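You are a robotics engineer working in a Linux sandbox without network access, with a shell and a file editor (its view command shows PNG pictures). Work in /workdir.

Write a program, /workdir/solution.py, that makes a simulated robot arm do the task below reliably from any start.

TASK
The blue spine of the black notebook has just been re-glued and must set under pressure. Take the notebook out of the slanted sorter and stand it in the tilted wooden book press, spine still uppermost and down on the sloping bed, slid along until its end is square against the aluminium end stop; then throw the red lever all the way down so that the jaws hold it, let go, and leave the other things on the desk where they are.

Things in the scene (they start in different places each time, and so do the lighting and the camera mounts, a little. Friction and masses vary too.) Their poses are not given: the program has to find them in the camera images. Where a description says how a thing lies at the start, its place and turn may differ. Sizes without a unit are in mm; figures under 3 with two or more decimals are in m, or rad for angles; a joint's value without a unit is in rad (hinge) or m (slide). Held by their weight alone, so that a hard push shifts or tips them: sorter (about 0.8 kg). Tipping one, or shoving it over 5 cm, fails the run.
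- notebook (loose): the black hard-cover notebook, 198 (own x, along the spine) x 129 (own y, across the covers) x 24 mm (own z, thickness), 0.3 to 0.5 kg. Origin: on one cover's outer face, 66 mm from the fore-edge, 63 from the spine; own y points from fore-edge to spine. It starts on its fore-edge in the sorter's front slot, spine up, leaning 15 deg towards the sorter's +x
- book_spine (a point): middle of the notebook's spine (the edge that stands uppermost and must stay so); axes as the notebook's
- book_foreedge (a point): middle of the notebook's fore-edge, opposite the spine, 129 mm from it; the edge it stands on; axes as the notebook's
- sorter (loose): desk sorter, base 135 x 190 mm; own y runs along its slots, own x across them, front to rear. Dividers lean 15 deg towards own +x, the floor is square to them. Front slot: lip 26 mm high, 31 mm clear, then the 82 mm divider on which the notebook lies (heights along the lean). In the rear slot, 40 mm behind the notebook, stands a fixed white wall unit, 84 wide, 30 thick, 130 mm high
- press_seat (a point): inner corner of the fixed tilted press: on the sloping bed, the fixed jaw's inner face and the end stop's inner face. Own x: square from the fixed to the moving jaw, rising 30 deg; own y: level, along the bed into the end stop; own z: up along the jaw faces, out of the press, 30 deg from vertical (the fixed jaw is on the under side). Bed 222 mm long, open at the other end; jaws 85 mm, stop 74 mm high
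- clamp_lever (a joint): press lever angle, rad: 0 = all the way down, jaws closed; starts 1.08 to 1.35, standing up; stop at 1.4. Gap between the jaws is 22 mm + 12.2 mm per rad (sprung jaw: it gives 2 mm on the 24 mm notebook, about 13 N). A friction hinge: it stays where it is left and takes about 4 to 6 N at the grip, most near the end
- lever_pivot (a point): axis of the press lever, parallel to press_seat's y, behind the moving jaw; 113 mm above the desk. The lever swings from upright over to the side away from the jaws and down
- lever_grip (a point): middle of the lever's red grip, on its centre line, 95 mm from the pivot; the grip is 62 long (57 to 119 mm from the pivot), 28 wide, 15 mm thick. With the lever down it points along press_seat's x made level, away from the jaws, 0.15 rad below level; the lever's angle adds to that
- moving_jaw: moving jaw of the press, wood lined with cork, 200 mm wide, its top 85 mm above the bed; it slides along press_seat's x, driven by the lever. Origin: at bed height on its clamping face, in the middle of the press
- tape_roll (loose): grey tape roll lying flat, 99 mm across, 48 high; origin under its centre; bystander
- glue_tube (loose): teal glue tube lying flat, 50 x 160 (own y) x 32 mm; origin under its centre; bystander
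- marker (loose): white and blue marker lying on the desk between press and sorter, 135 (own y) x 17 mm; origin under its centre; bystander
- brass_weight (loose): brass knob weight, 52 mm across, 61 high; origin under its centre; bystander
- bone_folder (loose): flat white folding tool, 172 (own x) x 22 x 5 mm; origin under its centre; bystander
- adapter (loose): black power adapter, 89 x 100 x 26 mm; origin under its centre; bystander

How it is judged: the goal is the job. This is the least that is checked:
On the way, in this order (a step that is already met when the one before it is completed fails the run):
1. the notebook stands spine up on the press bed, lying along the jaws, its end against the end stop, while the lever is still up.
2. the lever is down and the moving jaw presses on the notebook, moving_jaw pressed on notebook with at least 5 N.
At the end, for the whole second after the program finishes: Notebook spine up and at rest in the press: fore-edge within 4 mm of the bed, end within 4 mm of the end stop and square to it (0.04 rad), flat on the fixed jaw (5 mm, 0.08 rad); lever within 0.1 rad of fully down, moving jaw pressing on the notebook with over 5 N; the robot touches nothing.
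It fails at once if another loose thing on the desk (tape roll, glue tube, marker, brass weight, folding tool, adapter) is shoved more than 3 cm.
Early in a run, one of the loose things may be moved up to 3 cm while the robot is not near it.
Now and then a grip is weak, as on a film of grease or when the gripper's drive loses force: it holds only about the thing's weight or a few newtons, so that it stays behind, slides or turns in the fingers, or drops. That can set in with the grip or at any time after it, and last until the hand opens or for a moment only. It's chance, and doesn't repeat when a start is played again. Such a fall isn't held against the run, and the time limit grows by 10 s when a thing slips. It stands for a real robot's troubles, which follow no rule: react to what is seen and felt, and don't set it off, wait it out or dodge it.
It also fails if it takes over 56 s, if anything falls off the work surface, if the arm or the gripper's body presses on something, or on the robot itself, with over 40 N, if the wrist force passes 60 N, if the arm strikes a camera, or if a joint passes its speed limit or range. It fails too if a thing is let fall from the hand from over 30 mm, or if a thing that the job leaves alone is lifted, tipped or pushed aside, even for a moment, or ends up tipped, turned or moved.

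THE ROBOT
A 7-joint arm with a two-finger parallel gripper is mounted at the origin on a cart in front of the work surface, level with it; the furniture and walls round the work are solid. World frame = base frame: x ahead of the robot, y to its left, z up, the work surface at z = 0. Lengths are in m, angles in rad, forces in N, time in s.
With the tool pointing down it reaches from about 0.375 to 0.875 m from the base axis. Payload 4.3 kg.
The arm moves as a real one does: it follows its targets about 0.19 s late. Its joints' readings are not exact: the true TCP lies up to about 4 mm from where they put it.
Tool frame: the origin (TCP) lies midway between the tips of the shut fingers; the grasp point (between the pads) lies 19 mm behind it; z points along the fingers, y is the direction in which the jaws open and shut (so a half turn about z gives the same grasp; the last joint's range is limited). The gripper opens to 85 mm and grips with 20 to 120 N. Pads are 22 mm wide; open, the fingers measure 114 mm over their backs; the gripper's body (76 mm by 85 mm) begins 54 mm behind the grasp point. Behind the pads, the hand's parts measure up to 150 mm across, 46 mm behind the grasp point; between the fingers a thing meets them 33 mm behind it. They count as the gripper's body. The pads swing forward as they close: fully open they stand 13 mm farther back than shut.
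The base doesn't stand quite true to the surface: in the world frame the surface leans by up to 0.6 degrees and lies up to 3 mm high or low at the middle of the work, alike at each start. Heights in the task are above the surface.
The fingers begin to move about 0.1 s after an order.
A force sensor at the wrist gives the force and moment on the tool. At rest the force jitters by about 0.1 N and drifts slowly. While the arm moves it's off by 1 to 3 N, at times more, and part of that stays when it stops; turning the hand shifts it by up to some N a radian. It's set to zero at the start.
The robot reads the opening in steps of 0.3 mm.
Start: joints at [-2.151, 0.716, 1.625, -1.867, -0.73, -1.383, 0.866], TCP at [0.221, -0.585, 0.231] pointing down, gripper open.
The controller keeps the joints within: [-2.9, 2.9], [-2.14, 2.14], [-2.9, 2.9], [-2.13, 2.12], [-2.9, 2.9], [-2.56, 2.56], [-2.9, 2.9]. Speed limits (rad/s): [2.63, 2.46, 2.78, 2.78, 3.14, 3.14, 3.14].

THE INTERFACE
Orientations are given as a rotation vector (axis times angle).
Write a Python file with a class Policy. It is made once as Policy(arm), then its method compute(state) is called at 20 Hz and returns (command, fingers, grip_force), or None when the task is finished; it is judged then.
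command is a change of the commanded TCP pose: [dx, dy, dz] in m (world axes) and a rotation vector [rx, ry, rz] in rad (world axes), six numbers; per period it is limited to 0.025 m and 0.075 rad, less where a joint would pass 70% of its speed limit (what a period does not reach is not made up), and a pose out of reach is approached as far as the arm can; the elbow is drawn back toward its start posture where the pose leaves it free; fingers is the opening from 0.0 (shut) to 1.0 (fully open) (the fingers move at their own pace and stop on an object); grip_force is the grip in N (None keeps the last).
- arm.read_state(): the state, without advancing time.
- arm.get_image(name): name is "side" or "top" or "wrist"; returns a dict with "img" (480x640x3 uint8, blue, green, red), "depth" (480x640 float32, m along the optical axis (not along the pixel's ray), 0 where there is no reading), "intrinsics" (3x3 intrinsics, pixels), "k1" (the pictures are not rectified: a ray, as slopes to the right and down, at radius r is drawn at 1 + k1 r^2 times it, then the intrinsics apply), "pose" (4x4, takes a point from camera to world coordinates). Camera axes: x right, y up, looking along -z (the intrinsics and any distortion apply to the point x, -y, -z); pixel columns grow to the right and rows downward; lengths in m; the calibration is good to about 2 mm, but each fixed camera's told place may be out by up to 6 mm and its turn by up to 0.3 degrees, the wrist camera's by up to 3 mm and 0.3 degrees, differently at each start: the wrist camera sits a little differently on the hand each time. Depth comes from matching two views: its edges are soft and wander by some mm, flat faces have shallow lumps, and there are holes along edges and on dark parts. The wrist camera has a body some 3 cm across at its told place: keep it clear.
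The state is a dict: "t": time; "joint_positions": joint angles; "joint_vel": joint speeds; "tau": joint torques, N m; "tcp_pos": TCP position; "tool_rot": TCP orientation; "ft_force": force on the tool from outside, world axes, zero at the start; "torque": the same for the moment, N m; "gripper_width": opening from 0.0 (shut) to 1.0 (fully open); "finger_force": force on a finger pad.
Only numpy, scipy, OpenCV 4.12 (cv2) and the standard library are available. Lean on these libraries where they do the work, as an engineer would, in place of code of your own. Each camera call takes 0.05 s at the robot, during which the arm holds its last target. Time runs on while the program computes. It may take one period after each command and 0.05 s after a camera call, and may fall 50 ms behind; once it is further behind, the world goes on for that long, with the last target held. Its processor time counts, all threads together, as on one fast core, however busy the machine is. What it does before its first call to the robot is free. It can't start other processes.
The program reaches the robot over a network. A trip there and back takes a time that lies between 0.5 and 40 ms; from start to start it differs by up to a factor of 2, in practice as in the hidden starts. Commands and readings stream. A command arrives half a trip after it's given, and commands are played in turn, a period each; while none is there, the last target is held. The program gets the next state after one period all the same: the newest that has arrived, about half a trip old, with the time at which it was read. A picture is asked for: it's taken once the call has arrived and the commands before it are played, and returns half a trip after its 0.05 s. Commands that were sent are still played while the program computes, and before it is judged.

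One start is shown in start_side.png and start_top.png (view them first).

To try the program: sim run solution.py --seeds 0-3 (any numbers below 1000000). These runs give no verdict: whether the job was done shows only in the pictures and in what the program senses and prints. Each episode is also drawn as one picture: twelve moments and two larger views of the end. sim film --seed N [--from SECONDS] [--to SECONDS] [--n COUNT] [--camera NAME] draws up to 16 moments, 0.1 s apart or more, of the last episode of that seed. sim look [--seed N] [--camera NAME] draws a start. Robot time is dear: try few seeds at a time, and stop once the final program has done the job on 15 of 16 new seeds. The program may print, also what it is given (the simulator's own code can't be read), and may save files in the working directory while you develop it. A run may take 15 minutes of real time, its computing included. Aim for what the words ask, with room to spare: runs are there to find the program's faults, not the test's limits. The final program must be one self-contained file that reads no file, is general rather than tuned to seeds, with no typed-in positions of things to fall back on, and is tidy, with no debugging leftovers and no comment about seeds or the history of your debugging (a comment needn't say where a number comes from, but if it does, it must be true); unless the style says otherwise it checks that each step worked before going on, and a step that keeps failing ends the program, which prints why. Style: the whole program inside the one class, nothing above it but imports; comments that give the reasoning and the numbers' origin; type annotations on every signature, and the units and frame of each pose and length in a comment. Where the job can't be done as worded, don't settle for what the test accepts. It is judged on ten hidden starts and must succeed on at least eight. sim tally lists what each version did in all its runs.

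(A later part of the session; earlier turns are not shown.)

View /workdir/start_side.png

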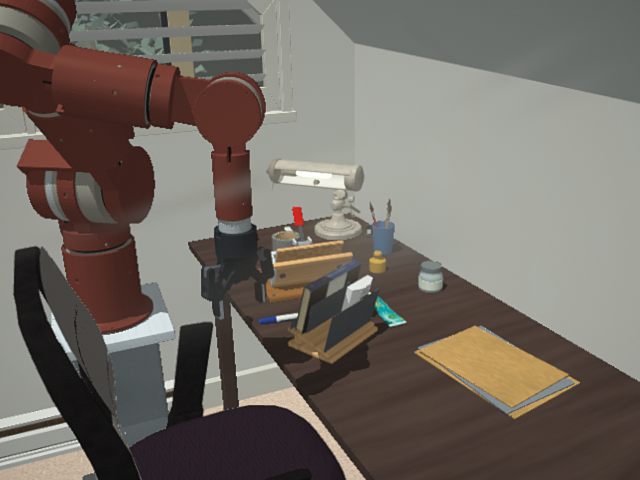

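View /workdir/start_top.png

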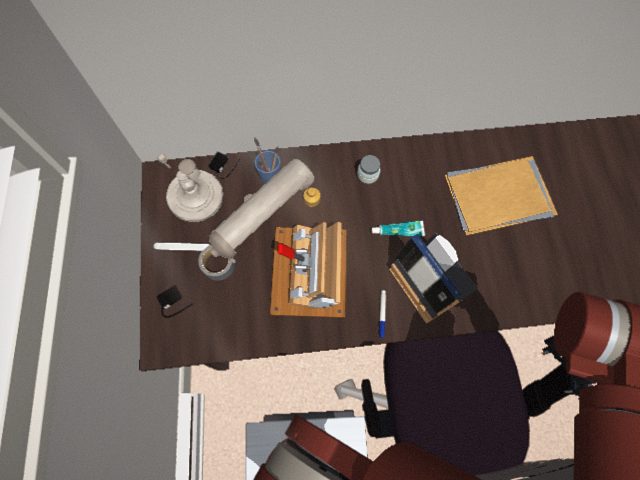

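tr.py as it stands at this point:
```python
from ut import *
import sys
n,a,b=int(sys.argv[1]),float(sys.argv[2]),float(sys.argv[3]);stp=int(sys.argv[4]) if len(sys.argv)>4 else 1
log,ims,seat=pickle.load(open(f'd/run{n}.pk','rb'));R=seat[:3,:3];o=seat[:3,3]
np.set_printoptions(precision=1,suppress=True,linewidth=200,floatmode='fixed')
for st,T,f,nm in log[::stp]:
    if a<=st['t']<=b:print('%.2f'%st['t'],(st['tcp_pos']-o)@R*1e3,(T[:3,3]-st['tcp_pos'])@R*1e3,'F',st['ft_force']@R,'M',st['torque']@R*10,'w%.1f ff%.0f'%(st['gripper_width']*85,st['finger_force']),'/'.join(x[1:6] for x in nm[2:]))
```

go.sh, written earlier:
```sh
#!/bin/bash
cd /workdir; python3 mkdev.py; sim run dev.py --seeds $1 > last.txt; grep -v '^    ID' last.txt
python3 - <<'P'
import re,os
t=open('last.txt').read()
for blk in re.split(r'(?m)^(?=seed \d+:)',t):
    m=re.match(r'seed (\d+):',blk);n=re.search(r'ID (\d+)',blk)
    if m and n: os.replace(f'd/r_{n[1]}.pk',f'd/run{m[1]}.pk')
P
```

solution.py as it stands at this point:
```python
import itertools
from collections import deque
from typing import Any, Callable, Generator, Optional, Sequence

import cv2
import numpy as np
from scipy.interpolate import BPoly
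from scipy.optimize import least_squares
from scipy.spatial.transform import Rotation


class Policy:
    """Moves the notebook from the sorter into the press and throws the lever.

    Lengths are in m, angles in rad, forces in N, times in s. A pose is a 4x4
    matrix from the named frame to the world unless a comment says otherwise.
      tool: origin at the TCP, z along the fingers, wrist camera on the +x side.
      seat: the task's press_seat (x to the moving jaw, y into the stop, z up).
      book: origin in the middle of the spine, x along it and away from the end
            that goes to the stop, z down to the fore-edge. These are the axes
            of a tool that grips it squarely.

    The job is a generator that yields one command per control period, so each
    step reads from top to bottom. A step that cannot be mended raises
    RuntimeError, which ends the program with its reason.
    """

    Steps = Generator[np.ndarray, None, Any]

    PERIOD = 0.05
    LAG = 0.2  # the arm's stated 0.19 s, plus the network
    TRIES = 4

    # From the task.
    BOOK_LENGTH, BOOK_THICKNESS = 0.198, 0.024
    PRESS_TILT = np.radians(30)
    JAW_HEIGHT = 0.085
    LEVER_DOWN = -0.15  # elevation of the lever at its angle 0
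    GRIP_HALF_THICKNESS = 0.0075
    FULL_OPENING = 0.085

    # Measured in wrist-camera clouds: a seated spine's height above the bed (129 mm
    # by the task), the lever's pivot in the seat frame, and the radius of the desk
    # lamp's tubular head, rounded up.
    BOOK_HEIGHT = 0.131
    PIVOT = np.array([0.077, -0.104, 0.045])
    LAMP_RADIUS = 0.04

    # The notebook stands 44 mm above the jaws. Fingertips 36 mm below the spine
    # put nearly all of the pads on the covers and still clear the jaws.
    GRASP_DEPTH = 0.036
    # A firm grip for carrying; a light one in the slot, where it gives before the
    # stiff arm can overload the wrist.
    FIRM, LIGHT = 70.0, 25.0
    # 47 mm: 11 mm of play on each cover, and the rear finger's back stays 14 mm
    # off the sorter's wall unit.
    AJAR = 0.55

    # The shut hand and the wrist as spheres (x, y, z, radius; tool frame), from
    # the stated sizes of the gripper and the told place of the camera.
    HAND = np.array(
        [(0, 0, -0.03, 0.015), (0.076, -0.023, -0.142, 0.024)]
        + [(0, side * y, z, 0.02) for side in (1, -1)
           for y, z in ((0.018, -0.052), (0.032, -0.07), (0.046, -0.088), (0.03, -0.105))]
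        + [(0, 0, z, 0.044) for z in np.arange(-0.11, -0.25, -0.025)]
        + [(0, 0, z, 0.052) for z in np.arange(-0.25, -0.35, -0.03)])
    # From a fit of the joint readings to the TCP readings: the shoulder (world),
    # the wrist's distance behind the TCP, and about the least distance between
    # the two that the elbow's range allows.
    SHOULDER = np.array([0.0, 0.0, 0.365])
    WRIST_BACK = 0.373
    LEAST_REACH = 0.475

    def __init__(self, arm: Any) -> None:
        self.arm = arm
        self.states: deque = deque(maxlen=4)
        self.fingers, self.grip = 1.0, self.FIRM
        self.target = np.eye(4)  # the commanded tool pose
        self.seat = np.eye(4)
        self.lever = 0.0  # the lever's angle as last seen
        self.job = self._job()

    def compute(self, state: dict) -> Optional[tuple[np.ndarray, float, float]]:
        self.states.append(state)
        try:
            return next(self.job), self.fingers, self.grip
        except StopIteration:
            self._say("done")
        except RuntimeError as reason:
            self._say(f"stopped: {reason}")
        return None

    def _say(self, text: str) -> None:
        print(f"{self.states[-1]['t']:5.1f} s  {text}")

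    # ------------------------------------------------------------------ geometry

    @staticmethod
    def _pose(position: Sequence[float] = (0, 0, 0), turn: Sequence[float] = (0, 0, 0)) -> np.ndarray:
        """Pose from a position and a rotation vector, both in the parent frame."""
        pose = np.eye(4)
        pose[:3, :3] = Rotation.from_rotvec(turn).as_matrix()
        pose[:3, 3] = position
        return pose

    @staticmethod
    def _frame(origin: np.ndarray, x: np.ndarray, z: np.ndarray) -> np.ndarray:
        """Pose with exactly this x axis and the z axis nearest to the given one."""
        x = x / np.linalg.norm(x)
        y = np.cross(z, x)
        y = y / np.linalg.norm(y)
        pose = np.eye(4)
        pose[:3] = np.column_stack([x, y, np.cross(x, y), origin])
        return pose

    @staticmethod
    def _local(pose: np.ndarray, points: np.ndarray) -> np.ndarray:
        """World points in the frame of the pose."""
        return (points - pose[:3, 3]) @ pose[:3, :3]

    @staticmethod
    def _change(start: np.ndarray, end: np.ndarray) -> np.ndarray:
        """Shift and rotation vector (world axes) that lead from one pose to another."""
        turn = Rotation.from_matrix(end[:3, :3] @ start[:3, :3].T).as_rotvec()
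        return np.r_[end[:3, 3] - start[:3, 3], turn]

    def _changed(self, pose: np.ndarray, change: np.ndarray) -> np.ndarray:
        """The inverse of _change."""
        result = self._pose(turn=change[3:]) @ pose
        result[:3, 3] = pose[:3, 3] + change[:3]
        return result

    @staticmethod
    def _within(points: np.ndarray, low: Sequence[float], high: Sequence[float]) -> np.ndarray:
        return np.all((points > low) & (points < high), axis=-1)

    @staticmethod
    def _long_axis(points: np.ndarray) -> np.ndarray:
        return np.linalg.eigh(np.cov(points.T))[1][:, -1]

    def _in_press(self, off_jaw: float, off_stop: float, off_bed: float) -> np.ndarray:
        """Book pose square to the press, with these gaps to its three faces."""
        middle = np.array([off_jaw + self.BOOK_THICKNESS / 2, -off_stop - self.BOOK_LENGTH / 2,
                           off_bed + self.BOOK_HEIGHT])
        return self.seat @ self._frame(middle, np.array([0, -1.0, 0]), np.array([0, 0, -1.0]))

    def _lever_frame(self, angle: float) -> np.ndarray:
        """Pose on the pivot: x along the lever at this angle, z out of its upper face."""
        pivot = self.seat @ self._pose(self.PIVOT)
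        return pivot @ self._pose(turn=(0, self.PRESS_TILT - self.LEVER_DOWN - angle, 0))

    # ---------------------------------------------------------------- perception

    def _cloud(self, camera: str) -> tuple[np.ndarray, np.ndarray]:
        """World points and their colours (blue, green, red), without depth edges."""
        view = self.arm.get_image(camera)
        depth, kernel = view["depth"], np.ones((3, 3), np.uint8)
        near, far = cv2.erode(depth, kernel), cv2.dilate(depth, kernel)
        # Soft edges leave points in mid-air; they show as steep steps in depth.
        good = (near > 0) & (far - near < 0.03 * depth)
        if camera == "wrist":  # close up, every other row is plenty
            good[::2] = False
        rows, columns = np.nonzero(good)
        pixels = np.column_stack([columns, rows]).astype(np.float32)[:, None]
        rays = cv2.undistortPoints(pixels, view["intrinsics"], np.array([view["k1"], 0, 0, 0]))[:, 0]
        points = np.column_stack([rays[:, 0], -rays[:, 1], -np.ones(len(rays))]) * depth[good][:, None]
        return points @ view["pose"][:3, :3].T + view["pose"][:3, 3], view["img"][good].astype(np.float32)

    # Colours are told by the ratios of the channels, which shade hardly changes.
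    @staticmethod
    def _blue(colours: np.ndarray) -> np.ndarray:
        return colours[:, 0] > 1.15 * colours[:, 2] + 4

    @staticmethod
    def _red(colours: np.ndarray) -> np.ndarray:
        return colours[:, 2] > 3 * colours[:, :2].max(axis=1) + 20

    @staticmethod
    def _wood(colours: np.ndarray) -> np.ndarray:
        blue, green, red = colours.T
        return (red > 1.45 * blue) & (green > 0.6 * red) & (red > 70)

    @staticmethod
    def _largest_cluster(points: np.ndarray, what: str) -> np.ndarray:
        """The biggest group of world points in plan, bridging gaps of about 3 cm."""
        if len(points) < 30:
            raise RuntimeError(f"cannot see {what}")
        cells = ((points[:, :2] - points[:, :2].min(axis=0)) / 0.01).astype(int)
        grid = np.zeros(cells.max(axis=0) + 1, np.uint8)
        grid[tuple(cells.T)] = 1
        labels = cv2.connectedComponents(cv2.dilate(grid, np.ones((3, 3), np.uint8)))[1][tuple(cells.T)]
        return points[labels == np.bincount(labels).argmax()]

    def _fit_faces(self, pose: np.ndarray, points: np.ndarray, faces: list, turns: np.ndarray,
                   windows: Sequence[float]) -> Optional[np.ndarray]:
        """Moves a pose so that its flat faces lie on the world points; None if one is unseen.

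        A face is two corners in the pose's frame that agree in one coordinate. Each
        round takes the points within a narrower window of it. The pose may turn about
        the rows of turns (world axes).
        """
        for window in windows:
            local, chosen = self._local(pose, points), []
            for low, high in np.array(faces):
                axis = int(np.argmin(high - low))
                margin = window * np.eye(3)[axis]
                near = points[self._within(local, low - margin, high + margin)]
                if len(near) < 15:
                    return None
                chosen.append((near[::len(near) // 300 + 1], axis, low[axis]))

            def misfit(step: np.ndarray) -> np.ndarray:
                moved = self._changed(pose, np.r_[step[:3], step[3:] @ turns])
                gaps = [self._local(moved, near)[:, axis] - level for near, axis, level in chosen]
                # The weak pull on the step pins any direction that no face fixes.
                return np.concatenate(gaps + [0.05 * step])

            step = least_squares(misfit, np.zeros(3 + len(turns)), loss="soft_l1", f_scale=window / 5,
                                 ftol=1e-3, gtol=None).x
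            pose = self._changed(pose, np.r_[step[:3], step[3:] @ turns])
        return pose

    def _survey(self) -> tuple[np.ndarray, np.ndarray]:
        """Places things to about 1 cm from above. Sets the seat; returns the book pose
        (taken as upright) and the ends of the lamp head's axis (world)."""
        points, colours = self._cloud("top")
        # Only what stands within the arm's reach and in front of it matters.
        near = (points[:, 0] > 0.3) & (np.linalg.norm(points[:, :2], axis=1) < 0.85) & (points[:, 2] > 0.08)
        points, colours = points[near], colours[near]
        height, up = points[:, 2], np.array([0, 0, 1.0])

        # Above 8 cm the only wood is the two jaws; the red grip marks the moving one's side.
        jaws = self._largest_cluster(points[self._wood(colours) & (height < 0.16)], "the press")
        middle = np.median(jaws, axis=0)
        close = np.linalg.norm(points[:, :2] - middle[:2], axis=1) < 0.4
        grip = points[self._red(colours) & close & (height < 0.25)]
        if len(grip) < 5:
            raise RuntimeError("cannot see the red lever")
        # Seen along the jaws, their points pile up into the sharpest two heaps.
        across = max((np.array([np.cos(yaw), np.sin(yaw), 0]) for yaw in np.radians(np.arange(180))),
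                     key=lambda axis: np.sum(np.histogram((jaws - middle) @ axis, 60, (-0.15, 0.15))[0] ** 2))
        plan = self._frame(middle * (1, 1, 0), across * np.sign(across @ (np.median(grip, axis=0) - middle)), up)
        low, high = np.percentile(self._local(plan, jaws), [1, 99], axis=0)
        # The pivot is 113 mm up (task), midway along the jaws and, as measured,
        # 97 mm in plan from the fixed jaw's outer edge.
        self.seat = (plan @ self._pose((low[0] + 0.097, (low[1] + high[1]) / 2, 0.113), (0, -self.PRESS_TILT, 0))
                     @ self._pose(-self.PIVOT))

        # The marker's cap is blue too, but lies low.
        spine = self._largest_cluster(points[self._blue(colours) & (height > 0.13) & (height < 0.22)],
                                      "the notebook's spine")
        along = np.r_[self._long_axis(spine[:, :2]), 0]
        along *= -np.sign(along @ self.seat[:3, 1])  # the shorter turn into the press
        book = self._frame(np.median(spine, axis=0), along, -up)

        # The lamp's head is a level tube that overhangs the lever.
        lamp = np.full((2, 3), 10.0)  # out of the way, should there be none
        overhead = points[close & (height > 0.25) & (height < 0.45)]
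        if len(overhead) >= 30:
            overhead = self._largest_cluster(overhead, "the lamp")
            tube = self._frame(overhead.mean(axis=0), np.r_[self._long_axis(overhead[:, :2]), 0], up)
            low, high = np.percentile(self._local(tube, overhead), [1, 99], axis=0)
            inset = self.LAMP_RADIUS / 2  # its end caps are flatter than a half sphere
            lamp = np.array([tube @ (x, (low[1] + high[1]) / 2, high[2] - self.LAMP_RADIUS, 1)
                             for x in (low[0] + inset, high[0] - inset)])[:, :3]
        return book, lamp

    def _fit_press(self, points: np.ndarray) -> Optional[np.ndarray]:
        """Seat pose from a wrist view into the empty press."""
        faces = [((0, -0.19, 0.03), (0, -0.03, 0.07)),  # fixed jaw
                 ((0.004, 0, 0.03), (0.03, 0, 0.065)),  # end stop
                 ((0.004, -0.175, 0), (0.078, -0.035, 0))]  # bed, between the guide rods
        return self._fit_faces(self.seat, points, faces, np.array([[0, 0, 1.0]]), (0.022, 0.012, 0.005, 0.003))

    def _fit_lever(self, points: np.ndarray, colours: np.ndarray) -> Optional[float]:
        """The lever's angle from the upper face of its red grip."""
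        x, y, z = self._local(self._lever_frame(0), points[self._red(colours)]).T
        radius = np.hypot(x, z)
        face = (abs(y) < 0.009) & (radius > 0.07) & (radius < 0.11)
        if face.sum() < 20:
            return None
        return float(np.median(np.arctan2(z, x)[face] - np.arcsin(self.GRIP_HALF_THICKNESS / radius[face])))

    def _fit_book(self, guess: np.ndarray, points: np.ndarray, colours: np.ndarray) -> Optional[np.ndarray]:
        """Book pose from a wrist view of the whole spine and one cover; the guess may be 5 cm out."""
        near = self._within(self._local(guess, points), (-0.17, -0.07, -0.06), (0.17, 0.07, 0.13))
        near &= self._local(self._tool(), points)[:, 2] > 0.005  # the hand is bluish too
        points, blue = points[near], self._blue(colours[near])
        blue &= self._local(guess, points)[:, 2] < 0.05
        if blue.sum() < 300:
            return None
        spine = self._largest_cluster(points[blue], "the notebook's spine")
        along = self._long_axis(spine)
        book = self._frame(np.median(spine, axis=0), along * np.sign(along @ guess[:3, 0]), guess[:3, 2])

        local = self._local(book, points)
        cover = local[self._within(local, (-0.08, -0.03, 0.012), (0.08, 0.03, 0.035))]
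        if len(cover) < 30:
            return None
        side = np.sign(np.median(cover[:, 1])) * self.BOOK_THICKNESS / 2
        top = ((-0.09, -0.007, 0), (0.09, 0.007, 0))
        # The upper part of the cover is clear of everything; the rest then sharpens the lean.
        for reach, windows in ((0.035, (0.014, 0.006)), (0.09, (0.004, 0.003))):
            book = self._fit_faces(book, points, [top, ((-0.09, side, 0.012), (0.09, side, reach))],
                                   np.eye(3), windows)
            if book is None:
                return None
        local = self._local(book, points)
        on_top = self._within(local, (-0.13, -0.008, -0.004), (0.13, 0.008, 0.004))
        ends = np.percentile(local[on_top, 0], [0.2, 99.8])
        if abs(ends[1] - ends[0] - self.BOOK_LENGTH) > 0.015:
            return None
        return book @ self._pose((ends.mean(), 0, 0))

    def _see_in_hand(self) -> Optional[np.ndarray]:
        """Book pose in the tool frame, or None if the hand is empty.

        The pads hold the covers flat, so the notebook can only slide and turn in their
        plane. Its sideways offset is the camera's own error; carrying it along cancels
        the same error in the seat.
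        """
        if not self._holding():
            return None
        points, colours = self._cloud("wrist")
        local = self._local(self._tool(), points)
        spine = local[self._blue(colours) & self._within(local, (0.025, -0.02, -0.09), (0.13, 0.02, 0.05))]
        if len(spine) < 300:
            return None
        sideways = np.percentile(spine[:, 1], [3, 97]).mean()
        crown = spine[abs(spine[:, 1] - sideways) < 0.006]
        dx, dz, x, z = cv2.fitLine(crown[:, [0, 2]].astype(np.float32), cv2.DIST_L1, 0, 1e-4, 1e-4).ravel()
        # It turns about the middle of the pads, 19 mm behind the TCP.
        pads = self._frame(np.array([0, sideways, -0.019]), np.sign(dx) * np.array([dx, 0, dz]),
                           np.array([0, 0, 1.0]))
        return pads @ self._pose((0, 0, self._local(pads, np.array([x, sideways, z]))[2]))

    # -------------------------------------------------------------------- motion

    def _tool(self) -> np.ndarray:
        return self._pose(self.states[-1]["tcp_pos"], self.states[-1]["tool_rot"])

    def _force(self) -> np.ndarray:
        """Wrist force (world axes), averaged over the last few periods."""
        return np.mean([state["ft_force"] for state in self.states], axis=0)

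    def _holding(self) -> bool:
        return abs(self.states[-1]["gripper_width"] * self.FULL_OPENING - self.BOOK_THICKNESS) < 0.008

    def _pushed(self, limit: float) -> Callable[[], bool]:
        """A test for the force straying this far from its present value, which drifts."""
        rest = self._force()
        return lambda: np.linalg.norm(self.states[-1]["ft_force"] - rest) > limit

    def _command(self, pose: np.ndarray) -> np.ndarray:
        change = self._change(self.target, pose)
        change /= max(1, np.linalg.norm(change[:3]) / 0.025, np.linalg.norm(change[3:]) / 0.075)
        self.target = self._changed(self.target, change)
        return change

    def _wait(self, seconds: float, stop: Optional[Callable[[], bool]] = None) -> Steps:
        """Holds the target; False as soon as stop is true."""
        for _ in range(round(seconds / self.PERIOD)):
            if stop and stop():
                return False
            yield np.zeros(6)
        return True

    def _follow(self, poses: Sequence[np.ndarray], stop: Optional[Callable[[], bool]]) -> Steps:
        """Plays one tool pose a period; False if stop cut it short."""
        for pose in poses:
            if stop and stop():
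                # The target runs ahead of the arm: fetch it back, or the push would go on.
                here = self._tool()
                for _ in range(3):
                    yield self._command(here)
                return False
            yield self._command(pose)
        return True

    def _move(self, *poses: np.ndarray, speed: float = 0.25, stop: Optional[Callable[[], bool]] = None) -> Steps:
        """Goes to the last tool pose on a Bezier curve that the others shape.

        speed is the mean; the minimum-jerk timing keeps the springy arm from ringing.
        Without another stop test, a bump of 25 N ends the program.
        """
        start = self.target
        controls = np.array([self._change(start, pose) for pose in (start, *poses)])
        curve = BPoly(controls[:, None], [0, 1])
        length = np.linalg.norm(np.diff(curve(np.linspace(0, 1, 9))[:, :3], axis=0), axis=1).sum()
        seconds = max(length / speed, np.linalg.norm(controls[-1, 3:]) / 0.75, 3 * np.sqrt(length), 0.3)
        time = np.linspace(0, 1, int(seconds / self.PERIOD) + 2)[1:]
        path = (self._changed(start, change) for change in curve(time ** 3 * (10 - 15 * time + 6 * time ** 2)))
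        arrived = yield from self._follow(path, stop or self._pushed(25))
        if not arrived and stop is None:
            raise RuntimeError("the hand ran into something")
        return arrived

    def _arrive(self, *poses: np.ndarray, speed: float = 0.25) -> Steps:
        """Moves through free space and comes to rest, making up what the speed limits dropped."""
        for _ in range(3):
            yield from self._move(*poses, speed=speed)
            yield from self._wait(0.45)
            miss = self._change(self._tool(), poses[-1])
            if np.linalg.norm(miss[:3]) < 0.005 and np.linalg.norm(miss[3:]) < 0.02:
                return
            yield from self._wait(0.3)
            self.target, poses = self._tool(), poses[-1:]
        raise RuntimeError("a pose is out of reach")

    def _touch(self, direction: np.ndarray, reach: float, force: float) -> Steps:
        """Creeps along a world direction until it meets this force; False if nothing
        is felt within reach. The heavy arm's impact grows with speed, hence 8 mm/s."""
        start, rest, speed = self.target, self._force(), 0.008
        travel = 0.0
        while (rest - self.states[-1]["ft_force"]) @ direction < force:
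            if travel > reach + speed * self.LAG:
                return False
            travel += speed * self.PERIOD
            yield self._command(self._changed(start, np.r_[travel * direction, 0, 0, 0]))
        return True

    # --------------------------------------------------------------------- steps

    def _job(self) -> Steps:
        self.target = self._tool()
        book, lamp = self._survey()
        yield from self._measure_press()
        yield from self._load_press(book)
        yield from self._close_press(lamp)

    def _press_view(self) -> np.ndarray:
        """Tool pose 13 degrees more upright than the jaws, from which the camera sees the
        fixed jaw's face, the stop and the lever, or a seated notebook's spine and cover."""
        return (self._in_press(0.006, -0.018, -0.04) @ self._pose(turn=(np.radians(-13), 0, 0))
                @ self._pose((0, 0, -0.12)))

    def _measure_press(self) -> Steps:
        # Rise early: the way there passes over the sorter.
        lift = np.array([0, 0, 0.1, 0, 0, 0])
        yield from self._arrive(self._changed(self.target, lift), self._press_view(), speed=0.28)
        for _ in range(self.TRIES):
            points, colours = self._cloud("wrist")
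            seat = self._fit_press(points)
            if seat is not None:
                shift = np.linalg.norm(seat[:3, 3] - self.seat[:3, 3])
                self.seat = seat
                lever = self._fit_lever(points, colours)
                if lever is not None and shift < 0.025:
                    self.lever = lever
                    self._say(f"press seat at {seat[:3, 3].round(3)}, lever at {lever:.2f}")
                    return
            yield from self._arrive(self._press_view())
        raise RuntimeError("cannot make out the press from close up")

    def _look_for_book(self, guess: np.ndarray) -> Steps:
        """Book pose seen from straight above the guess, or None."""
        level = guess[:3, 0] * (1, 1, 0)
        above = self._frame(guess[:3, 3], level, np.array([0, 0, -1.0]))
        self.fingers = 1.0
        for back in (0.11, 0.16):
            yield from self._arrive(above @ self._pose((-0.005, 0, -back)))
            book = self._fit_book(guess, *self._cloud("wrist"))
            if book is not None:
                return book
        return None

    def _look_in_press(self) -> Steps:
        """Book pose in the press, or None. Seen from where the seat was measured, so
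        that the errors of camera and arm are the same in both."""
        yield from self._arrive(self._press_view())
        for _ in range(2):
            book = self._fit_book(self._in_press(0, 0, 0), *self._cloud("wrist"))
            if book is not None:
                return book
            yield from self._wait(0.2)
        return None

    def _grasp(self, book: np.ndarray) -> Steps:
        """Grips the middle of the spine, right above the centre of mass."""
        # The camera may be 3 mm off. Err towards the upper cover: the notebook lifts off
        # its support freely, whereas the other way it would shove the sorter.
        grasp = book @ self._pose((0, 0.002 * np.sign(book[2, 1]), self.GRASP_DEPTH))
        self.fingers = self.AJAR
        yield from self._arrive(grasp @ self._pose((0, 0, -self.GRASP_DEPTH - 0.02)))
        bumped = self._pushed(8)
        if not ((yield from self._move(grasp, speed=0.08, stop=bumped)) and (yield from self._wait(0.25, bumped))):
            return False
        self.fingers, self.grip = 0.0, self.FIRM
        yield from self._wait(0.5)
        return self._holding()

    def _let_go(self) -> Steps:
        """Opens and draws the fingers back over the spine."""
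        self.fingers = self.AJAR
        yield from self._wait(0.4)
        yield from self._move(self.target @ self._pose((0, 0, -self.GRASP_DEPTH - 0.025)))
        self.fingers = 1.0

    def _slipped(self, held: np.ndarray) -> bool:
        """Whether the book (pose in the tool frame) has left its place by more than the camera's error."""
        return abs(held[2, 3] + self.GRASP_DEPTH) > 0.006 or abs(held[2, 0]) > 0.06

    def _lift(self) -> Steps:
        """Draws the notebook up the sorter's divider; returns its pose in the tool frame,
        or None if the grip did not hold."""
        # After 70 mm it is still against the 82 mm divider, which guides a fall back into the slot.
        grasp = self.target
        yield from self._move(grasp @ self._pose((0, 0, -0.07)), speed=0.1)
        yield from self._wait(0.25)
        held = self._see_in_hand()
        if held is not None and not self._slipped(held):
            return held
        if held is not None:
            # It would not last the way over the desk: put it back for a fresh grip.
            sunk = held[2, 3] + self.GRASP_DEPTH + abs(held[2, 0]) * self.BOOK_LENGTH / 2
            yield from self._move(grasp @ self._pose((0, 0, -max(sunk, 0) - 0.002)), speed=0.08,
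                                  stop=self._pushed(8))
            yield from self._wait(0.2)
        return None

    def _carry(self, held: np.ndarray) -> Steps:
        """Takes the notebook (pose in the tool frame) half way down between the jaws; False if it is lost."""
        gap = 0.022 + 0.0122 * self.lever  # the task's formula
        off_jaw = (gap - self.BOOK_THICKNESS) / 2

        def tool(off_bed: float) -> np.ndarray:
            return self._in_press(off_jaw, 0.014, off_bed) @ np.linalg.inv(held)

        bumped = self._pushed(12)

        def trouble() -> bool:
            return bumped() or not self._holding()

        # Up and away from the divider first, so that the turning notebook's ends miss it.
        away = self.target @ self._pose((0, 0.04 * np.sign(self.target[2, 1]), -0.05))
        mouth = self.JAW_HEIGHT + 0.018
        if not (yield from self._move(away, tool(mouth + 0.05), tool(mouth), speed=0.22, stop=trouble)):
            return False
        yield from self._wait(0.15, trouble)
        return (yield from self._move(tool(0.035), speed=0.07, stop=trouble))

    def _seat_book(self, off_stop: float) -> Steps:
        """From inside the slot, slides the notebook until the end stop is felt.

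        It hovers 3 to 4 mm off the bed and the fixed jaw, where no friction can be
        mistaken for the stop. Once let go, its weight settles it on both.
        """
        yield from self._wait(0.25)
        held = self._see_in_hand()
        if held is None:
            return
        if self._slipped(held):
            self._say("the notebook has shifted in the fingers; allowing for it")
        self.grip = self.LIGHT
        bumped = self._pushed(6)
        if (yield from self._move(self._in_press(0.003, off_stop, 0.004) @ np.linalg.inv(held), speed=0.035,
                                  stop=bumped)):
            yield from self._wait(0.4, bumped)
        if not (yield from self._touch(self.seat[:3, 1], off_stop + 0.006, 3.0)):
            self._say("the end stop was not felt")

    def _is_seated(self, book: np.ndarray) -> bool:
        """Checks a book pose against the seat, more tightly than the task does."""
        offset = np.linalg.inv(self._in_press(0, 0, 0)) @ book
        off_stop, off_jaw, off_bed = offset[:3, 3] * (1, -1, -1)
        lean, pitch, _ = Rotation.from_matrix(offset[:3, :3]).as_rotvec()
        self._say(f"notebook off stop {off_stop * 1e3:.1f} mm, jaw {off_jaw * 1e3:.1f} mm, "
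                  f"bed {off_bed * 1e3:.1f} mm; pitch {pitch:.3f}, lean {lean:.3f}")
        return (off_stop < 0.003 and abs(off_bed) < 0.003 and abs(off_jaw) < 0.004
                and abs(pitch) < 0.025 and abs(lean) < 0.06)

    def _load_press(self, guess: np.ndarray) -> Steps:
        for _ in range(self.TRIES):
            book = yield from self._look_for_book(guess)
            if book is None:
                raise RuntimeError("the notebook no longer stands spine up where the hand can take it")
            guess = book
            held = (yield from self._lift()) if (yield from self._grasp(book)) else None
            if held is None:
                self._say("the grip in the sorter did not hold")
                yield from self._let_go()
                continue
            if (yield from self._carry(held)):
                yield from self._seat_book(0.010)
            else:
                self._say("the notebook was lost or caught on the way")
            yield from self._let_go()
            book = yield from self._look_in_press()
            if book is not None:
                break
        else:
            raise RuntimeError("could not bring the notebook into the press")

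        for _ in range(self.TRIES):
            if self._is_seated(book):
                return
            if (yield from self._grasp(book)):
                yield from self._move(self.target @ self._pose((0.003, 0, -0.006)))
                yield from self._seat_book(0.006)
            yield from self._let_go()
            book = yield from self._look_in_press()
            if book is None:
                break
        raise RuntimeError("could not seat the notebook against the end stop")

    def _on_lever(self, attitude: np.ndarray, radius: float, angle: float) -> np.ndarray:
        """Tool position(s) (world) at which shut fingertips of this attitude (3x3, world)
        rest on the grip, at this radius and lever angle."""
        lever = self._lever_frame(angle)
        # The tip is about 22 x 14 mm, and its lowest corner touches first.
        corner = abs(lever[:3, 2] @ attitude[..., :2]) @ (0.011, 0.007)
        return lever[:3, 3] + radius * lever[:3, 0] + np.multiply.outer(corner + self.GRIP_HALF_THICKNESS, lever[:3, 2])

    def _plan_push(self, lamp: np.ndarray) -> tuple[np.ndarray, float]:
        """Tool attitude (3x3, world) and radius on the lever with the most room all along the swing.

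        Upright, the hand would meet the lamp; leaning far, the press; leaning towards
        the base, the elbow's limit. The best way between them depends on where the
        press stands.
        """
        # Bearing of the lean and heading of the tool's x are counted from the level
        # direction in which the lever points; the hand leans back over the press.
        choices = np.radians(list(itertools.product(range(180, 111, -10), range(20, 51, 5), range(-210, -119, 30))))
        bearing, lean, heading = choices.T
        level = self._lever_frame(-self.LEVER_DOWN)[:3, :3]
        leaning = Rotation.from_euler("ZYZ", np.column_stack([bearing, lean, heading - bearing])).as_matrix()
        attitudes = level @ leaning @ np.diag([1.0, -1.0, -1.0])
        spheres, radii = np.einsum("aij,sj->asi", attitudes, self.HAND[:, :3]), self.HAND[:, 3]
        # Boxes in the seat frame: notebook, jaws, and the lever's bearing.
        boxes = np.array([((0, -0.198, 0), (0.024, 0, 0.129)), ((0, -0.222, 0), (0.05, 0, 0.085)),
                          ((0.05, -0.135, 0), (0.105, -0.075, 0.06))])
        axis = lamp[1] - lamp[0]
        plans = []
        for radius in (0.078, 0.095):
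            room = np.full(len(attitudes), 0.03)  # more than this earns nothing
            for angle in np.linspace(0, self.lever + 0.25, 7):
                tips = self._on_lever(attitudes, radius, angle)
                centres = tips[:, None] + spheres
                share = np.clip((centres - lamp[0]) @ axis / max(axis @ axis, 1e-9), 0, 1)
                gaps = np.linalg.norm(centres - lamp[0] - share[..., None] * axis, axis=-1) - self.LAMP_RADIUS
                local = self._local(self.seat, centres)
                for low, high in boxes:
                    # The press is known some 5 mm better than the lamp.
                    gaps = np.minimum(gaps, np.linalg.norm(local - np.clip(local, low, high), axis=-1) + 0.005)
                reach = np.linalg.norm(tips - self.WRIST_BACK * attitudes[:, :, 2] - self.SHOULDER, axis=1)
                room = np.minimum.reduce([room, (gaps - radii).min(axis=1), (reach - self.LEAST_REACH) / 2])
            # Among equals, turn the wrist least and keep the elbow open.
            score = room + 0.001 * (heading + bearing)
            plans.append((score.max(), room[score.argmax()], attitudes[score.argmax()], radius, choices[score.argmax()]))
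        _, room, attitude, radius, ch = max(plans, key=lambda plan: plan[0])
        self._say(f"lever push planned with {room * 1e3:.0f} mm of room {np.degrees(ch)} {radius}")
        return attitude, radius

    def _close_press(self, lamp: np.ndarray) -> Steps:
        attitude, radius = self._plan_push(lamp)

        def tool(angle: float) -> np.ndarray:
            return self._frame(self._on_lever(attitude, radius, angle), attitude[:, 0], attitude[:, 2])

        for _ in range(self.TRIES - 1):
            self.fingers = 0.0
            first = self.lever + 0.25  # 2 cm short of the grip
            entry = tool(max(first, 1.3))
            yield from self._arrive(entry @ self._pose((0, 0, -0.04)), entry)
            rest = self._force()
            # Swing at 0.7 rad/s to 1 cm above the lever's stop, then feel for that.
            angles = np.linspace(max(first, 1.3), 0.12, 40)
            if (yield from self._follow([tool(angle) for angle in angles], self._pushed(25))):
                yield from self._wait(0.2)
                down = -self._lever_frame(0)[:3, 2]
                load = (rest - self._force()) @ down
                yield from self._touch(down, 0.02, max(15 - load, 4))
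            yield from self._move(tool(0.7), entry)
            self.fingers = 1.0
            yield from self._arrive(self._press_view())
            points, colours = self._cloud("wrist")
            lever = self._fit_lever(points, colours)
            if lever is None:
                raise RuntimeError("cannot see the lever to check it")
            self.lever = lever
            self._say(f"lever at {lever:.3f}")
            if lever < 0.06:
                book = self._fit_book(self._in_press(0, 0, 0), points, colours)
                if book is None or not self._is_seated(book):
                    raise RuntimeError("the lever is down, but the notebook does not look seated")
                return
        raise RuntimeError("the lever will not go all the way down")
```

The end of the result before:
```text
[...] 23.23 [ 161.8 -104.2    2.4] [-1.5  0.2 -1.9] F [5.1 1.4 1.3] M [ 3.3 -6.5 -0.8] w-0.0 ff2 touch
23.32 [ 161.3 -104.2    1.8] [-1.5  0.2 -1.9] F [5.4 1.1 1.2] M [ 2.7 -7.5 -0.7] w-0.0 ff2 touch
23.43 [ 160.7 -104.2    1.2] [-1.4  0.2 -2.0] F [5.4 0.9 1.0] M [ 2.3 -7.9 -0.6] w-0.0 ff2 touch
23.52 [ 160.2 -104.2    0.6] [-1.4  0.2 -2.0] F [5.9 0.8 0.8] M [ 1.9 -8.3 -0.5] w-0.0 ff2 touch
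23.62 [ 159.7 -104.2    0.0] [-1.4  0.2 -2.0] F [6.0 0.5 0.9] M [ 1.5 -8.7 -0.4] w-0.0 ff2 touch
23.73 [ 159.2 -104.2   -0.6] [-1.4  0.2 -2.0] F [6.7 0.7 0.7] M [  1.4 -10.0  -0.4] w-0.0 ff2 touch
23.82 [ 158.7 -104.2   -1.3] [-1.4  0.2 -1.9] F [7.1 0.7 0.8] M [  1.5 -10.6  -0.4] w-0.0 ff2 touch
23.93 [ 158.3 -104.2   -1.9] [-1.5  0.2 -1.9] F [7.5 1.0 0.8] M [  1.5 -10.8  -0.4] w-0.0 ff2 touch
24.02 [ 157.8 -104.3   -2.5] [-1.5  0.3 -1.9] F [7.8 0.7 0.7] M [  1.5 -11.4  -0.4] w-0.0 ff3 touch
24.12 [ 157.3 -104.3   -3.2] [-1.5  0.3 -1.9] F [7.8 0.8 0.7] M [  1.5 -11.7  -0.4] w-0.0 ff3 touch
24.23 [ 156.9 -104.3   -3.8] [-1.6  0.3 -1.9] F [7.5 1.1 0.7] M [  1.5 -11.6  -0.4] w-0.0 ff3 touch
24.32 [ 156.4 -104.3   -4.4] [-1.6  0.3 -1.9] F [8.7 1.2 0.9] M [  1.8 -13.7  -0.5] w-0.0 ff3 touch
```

```bash
cd /workdir; python3 tr.py 3 24.1 26;python3 tr.py 3 15.8 16.4; sim film --seed 3 --from 19 --to 25.5 --n 8 --camera side
```

```text
24.12 [ 157.3 -104.3   -3.2] [-1.5  0.3 -1.9] F [7.8 0.8 0.7] M [  1.5 -11.7  -0.4] w-0.0 ff3 touch
24.18 [ 157.1 -104.3   -3.5] [-1.5  0.3 -1.9] F [7.8 0.8 0.5] M [  1.5 -12.0  -0.5] w-0.0 ff3 touch
24.23 [ 156.9 -104.3   -3.8] [-1.6  0.3 -1.9] F [7.5 1.1 0.7] M [  1.5 -11.6  -0.4] w-0.0 ff3 touch
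24.27 [ 156.6 -104.3   -4.1] [-1.6  0.3 -1.9] F [7.9 1.0 0.5] M [  1.5 -12.0  -0.4] w-0.0 ff3 touch
24.32 [ 156.4 -104.3   -4.4] [-1.6  0.3 -1.9] F [8.7 1.2 0.9] M [  1.8 -13.7  -0.5] w-0.0 ff3 touch
24.38 [ 156.3 -104.3   -4.8] [-1.7  0.3 -1.9] F [12.8  2.2  5.2] M [  4.2 -19.6  -1.1] w-0.0 ff6 touch
24.43 [ 156.2 -104.3   -5.1] [-1.6  0.3 -1.5] F [15.1  4.0 11.3] M [  7.1 -21.4  -1.7] w-0.0 ff9 move/follo
24.48 [ 156.1 -104.4   -5.3] [-1.3  0.4 -0.6] F [17.8  5.6 17.2] M [ 10.6 -24.2  -2.4] w-0.0 ff12 move/follo
24.52 [ 156.0 -104.4   -5.5] [-0.8  0.4  1.2] F [21.3  7.6 23.1] M [ 14.4 -28.3  -3.3] w-0.0 ff16 move/follo
24.57 [ 155.9 -104.5   -5.7] [0.0 0.0 0.0] F [23.9  9.1 28.2] M [ 17.0 -30.9  -3.9] w-0.0 ff18 move/follo
24.62 [ 155.8 -104.4   -5.8] [ 0.0 -0.0  0.1] F [24.4  8.9 29.7] M [ 17.1 -31.4  -3.8] w-0.0 ff19 move/follo
24.68 [ 155.8 -104.4   -5.8] [ 0.0 -0.0  0.1] F [24.3  8.8 29.6] M [ 17.1 -31.4  -3.9] w-0.0 ff19 move/follo
24.73 [ 155.8 -104.4   -5.8] [ 0.0 -0.0  0.0] F [24.4  9.1 29.7] M [ 17.1 -31.3  -3.9] w-0.0 ff19 
15.81 [ 14.1 -99.1 100.1] [ 0.0  1.7 -0.4] F [-2.4  0.2 -3.9] M [0.0 8.7 0.0] w22.5 ff69 seat_/touch
15.86 [ 14.0 -98.7 100.1] [ 0.0  1.7 -0.4] F [-2.5  0.4 -4.0] M [0.1 8.5 0.0] w22.5 ff69 seat_/touch
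15.91 [ 14.0 -98.2 100.1] [ 0.1  1.6 -0.4] F [-2.4  0.2 -4.0] M [ 0.0  8.6 -0.0] w22.5 ff69 seat_/touch
15.96 [ 14.0 -97.7 100.1] [ 0.1  1.5 -0.4] F [-2.5  0.2 -3.8] M [-0.3  8.6  0.0] w22.5 ff69 seat_/touch
16.01 [ 14.0 -97.5 100.2] [ 0.1  1.3 -0.5] F [ -2.6 -10.4  -0.3] M [-20.8   8.9  -0.4] w22.5 ff69 let_g/wait
16.06 [ 14.0 -97.4 100.5] [ 0.1  1.2 -0.8] F [ -2.4 -11.1  -1.3] M [-23.8   8.0  -0.8] w22.5 ff69 let_g/wait
16.11 [ 14.0 -97.3 100.7] [ 0.1  1.0 -1.0] F [ -2.7 -12.6  -1.9] M [-27.8   8.7  -0.6] w22.5 ff69 let_g/wait
16.16 [ 14.0 -96.9 100.8] [ 0.0  0.7 -1.1] F [-0.3 -0.2  0.4] M [-0.5  3.6  0.0] w26.0 ff0 let_g/wait
16.21 [ 14.1 -96.4 100.6] [ 0.0  0.2 -0.9] F [-0.2  0.3  0.4] M [ 0.0  3.5 -0.1] w33.2 ff0 let_g/wait
16.26 [ 14.1 -95.9 100.4] [ 0.0 -0.3 -0.7] F [0.1 0.5 0.5] M [0.1 3.4 0.0] w40.8 ff0 let_g/wait
16.31 [ 14.1 -95.6 100.2] [-0.0 -0.6 -0.5] F [-0.0  0.5  0.2] M [0.1 3.5 0.0] w46.4 ff0 let_g/wait
16.36 [ 14.2 -95.5 100.1] [-0.1 -0.7 -0.4] F [-0.2  0.6  0.2] M [0.1 3.5 0.0] w46.7 ff0 let_g/wait
picture: /workdir/pics/part_0_3.png
```

```bash
cd /workdir; python3 - <<'E'
s=open('solution.py').read()
def rep(a,b,n=1):
    global s
    assert s.count(a)>=1,a
    s=s.replace(a,b)
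rep('''    # A firm grip for carrying; a light one in the slot, where it gives before the
    # stiff arm can overload the wrist.
    FIRM, LIGHT = 70.0, 25.0
''','''    GRIP_FORCE = 70.0  # firm enough that meeting the end stop does not turn the notebook
''')
rep("self.fingers, self.grip = 1.0, self.FIRM","self.fingers = 1.0")
rep("self.fingers, self.grip = 0.0, self.FIRM","self.fingers = 0.0")
rep("self.fingers, self.grip","self.fingers, self.GRIP_FORCE")
rep("        self.grip = self.LIGHT\n","")
a=s.index("    def _touch(");b=s.index("    # --------------------------------------------------------------------- steps")
s=s[:a]+'''    def _touch(self, direction: np.ndarray, reach: float, force: float, relief: float) -> Steps:
        """Creeps along a world direction until it meets this force, then rests relief short
        of that place; False if nothing is felt within reach.

        Contacts measure about 30 N a millimetre and the arm runs on for about 0.15 s,
        hence only 6 mm/s.
        """
        start, rest, speed = self.target, self._force(), 0.006

        def along(distance: float) -> np.ndarray:
            return self._changed(start, np.r_[distance * direction, 0, 0, 0])

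        travel = 0.0
        while (rest - self.states[-1]["ft_force"]) @ direction < force:
            if travel > reach + speed * self.LAG:
                return False
            travel += speed * self.PERIOD
            yield self._command(along(travel))
        yield self._command(along(self._change(start, self._tool())[:3] @ direction - relief))
        yield from self._wait(0.25)
        return True

'''+s[b:]
rep("off_stop + 0.006, 3.0)","off_stop + 0.006, 2.5, 0.0)")
rep("_seat_book(0.010)","_seat_book(0.007)")
rep("_seat_book(0.006)","_seat_book(0.005)")
rep('''            # Swing at 0.7 rad/s to 1 cm above the lever's stop, then feel for that.
            angles = np.linspace(max(first, 1.3), 0.12, 40)
''','''            # Swing in 2.5 s to about 7 mm above the lever's stop, then feel for that.
            angles = np.interp(np.cos(np.linspace(0, np.pi, 50)), (-1, 1), (0.06, first))
''')
rep('''            first = self.lever + 0.25  # 2 cm short of the grip
            entry = tool(max(first, 1.3))
''','''            first = max(self.lever + 0.25, 1.3)  # at least 2 cm short of the grip
            entry = tool(first)
''')
rep("yield from self._wait(0.2)\n                down","yield from self._wait(0.3)\n                down")
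rep("self._touch(down, 0.02, max(15 - load, 4))","self._touch(down, 0.016, max(13 - load, 4), 0.004)")
open('solution.py','w').write(s)
E
./go.sh 1;  python3 tr.py 1 12 40 1 | cut -c1-150 | grep -E "touch/wait|let_g/wait"
```

```text
seed 1: ran (46.51 s, 0.72 s of it while the program computed)
  peaks (forces smoothed over 0.04 s; joint_speed as a share of its limit): {'wrist_N': 29.56, 'joint_speed': 0.46}
  printed:
      4.2 s  press seat at [ 0.49  -0.054  0.035], lever at 1.17
     10.6 s  the grip in the sorter did not hold
       held [  0.8  -2.2 -54.9] 0.022
     17.9 s  the grip in the sorter did not hold
       held [  0.1  -2.6 -37.3] 0.006
       held [  0.1  -2.7 -37.4] 0.008
     32.7 s  notebook off stop 2.2 mm, jaw -0.5 mm, bed -0.2 mm; pitch -0.006, lean 0.001
     32.7 s  lever push planned with 22 mm of room [ 150.   30. -210.] 0.078
     44.9 s  lever at 0.001
     44.9 s  notebook off stop 2.3 mm, jaw -1.1 mm, bed -0.3 mm; pitch -0.005, lean 0.033
     44.9 s  done
seed 1 drawn, picture: /workdir/pics/film_25_1.png
1 run
17.85 [-228.7   77.2  253.8] [-0.8  0.5 -0.4] F [ 0.2 -1.1 -4.6] M [-2.2  3.9  1.7] w22.7 ff78 let_g/wait
17.90 [-228.8   77.0  253.7] [-0.6  0.8 -0.4] F [ 0.2 -1.0 -4.7] M [-2.2  4.0  1.7] w22.7 ff78 let_g/wait
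17.95 [-229.0   76.9  253.7] [-0.5  0.9 -0.3] F [ 0.2 -0.9 -4.6] M [-2.2  3.9  1.7] w22.7 ff78 let_g/wait
18.00 [-229.1   76.9  253.7] [-0.4  0.9 -0.3] F [ 2.3 -0.9 -0.7] M [-0.8  1.7  0.9] w26.2 ff0 let_g/wait
18.05 [-229.1   76.9  253.7] [-0.3  0.8 -0.3] F [ 2.3 -0.9 -0.8] M [-0.7  1.8  0.8] w33.2 ff0 let_g/wait
18.10 [-229.1   77.1  253.5] [-0.4  0.6 -0.1] F [ 2.1 -1.0 -0.9] M [-0.7  1.8  0.9] w40.8 ff0 let_g/wait
18.15 [-229.0   77.2  253.3] [-0.4  0.5  0.1] F [ 2.1 -0.9 -1.0] M [-0.8  1.7  0.8] w46.4 ff0 let_g/wait
18.20 [-229.0   77.3  253.1] [-0.5  0.4  0.3] F [ 2.1 -0.9 -0.8] M [-0.7  1.7  0.8] w46.7 ff0 let_g/wait
30.09 [  12.7 -101.1   97.4] [-0.5 -0.1  0.2] F [-0.8 -8.5 -1.7] M [-14.4   7.8   0.2] w22.7 ff69 seat_/touch/wait
30.14 [  12.7 -101.0   97.6] [-0.5 -0.2  0.0] F [-0.8 -7.1 -2.9] M [-12.9   7.9   0.3] w22.7 ff69 seat_/touch/wait
30.19 [  12.8 -101.1   97.7] [-0.5 -0.1 -0.0] F [-1.1 -2.5 -4.6] M [-4.5  8.4  0.4] w22.7 ff69 seat_/touch/wait
30.24 [  12.8 -101.1   97.6] [-0.5 -0.1  0.1] F [-0.6 -6.4 -2.6] M [-10.4   7.9   0.3] w22.7 ff69 seat_/touch/wait
30.29 [  12.7 -101.1   97.4] [-0.4 -0.1  0.2] F [-0.4 -7.1 -2.0] M [-11.4   6.9  -0.2] w22.7 ff69 seat_/touch/wait
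30.34 [  12.6 -101.1   97.2] [-0.4 -0.1  0.4] F [-0.3 -7.2 -2.2] M [-11.6   6.9  -0.2] w22.7 ff69 let_g/wait
30.39 [  12.6 -101.1   97.1] [-0.4 -0.1  0.5] F [-0.5 -7.2 -2.2] M [-11.6   7.7   0.2] w22.7 ff69 let_g/wait
30.44 [  12.7 -101.1   97.0] [-0.4 -0.1  0.6] F [-0.8 -6.9 -2.2] M [-10.7   8.1   0.4] w22.7 ff69 let_g/wait
30.49 [  12.7 -101.0   97.0] [-0.4 -0.2  0.7] F [ 1.1 -1.5 -0.7] M [-0.1  3.4  0.3] w26.2 ff0 let_g/wait
30.54 [  12.8 -100.7   96.9] [-0.5 -0.5  0.7] F [ 1.4 -1.0 -0.6] M [0.1 3.3 0.3] w33.5 ff0 let_g/wait
30.59 [  12.9 -100.5   96.9] [-0.6 -0.7  0.7] F [ 1.2 -1.0 -0.5] M [0.2 3.4 0.2] w40.8 ff0 let_g/wait
30.64 [  13.0 -100.7   96.9] [-0.7 -0.5  0.7] F [ 1.3 -1.0 -0.5] M [0.0 3.3 0.3] w46.4 ff0 let_g/wait
30.69 [  13.0 -100.9   96.9] [-0.8 -0.3  0.7] F [ 1.4 -1.0 -0.7] M [0.0 3.4 0.3] w46.7 ff0 let_g/wait
```

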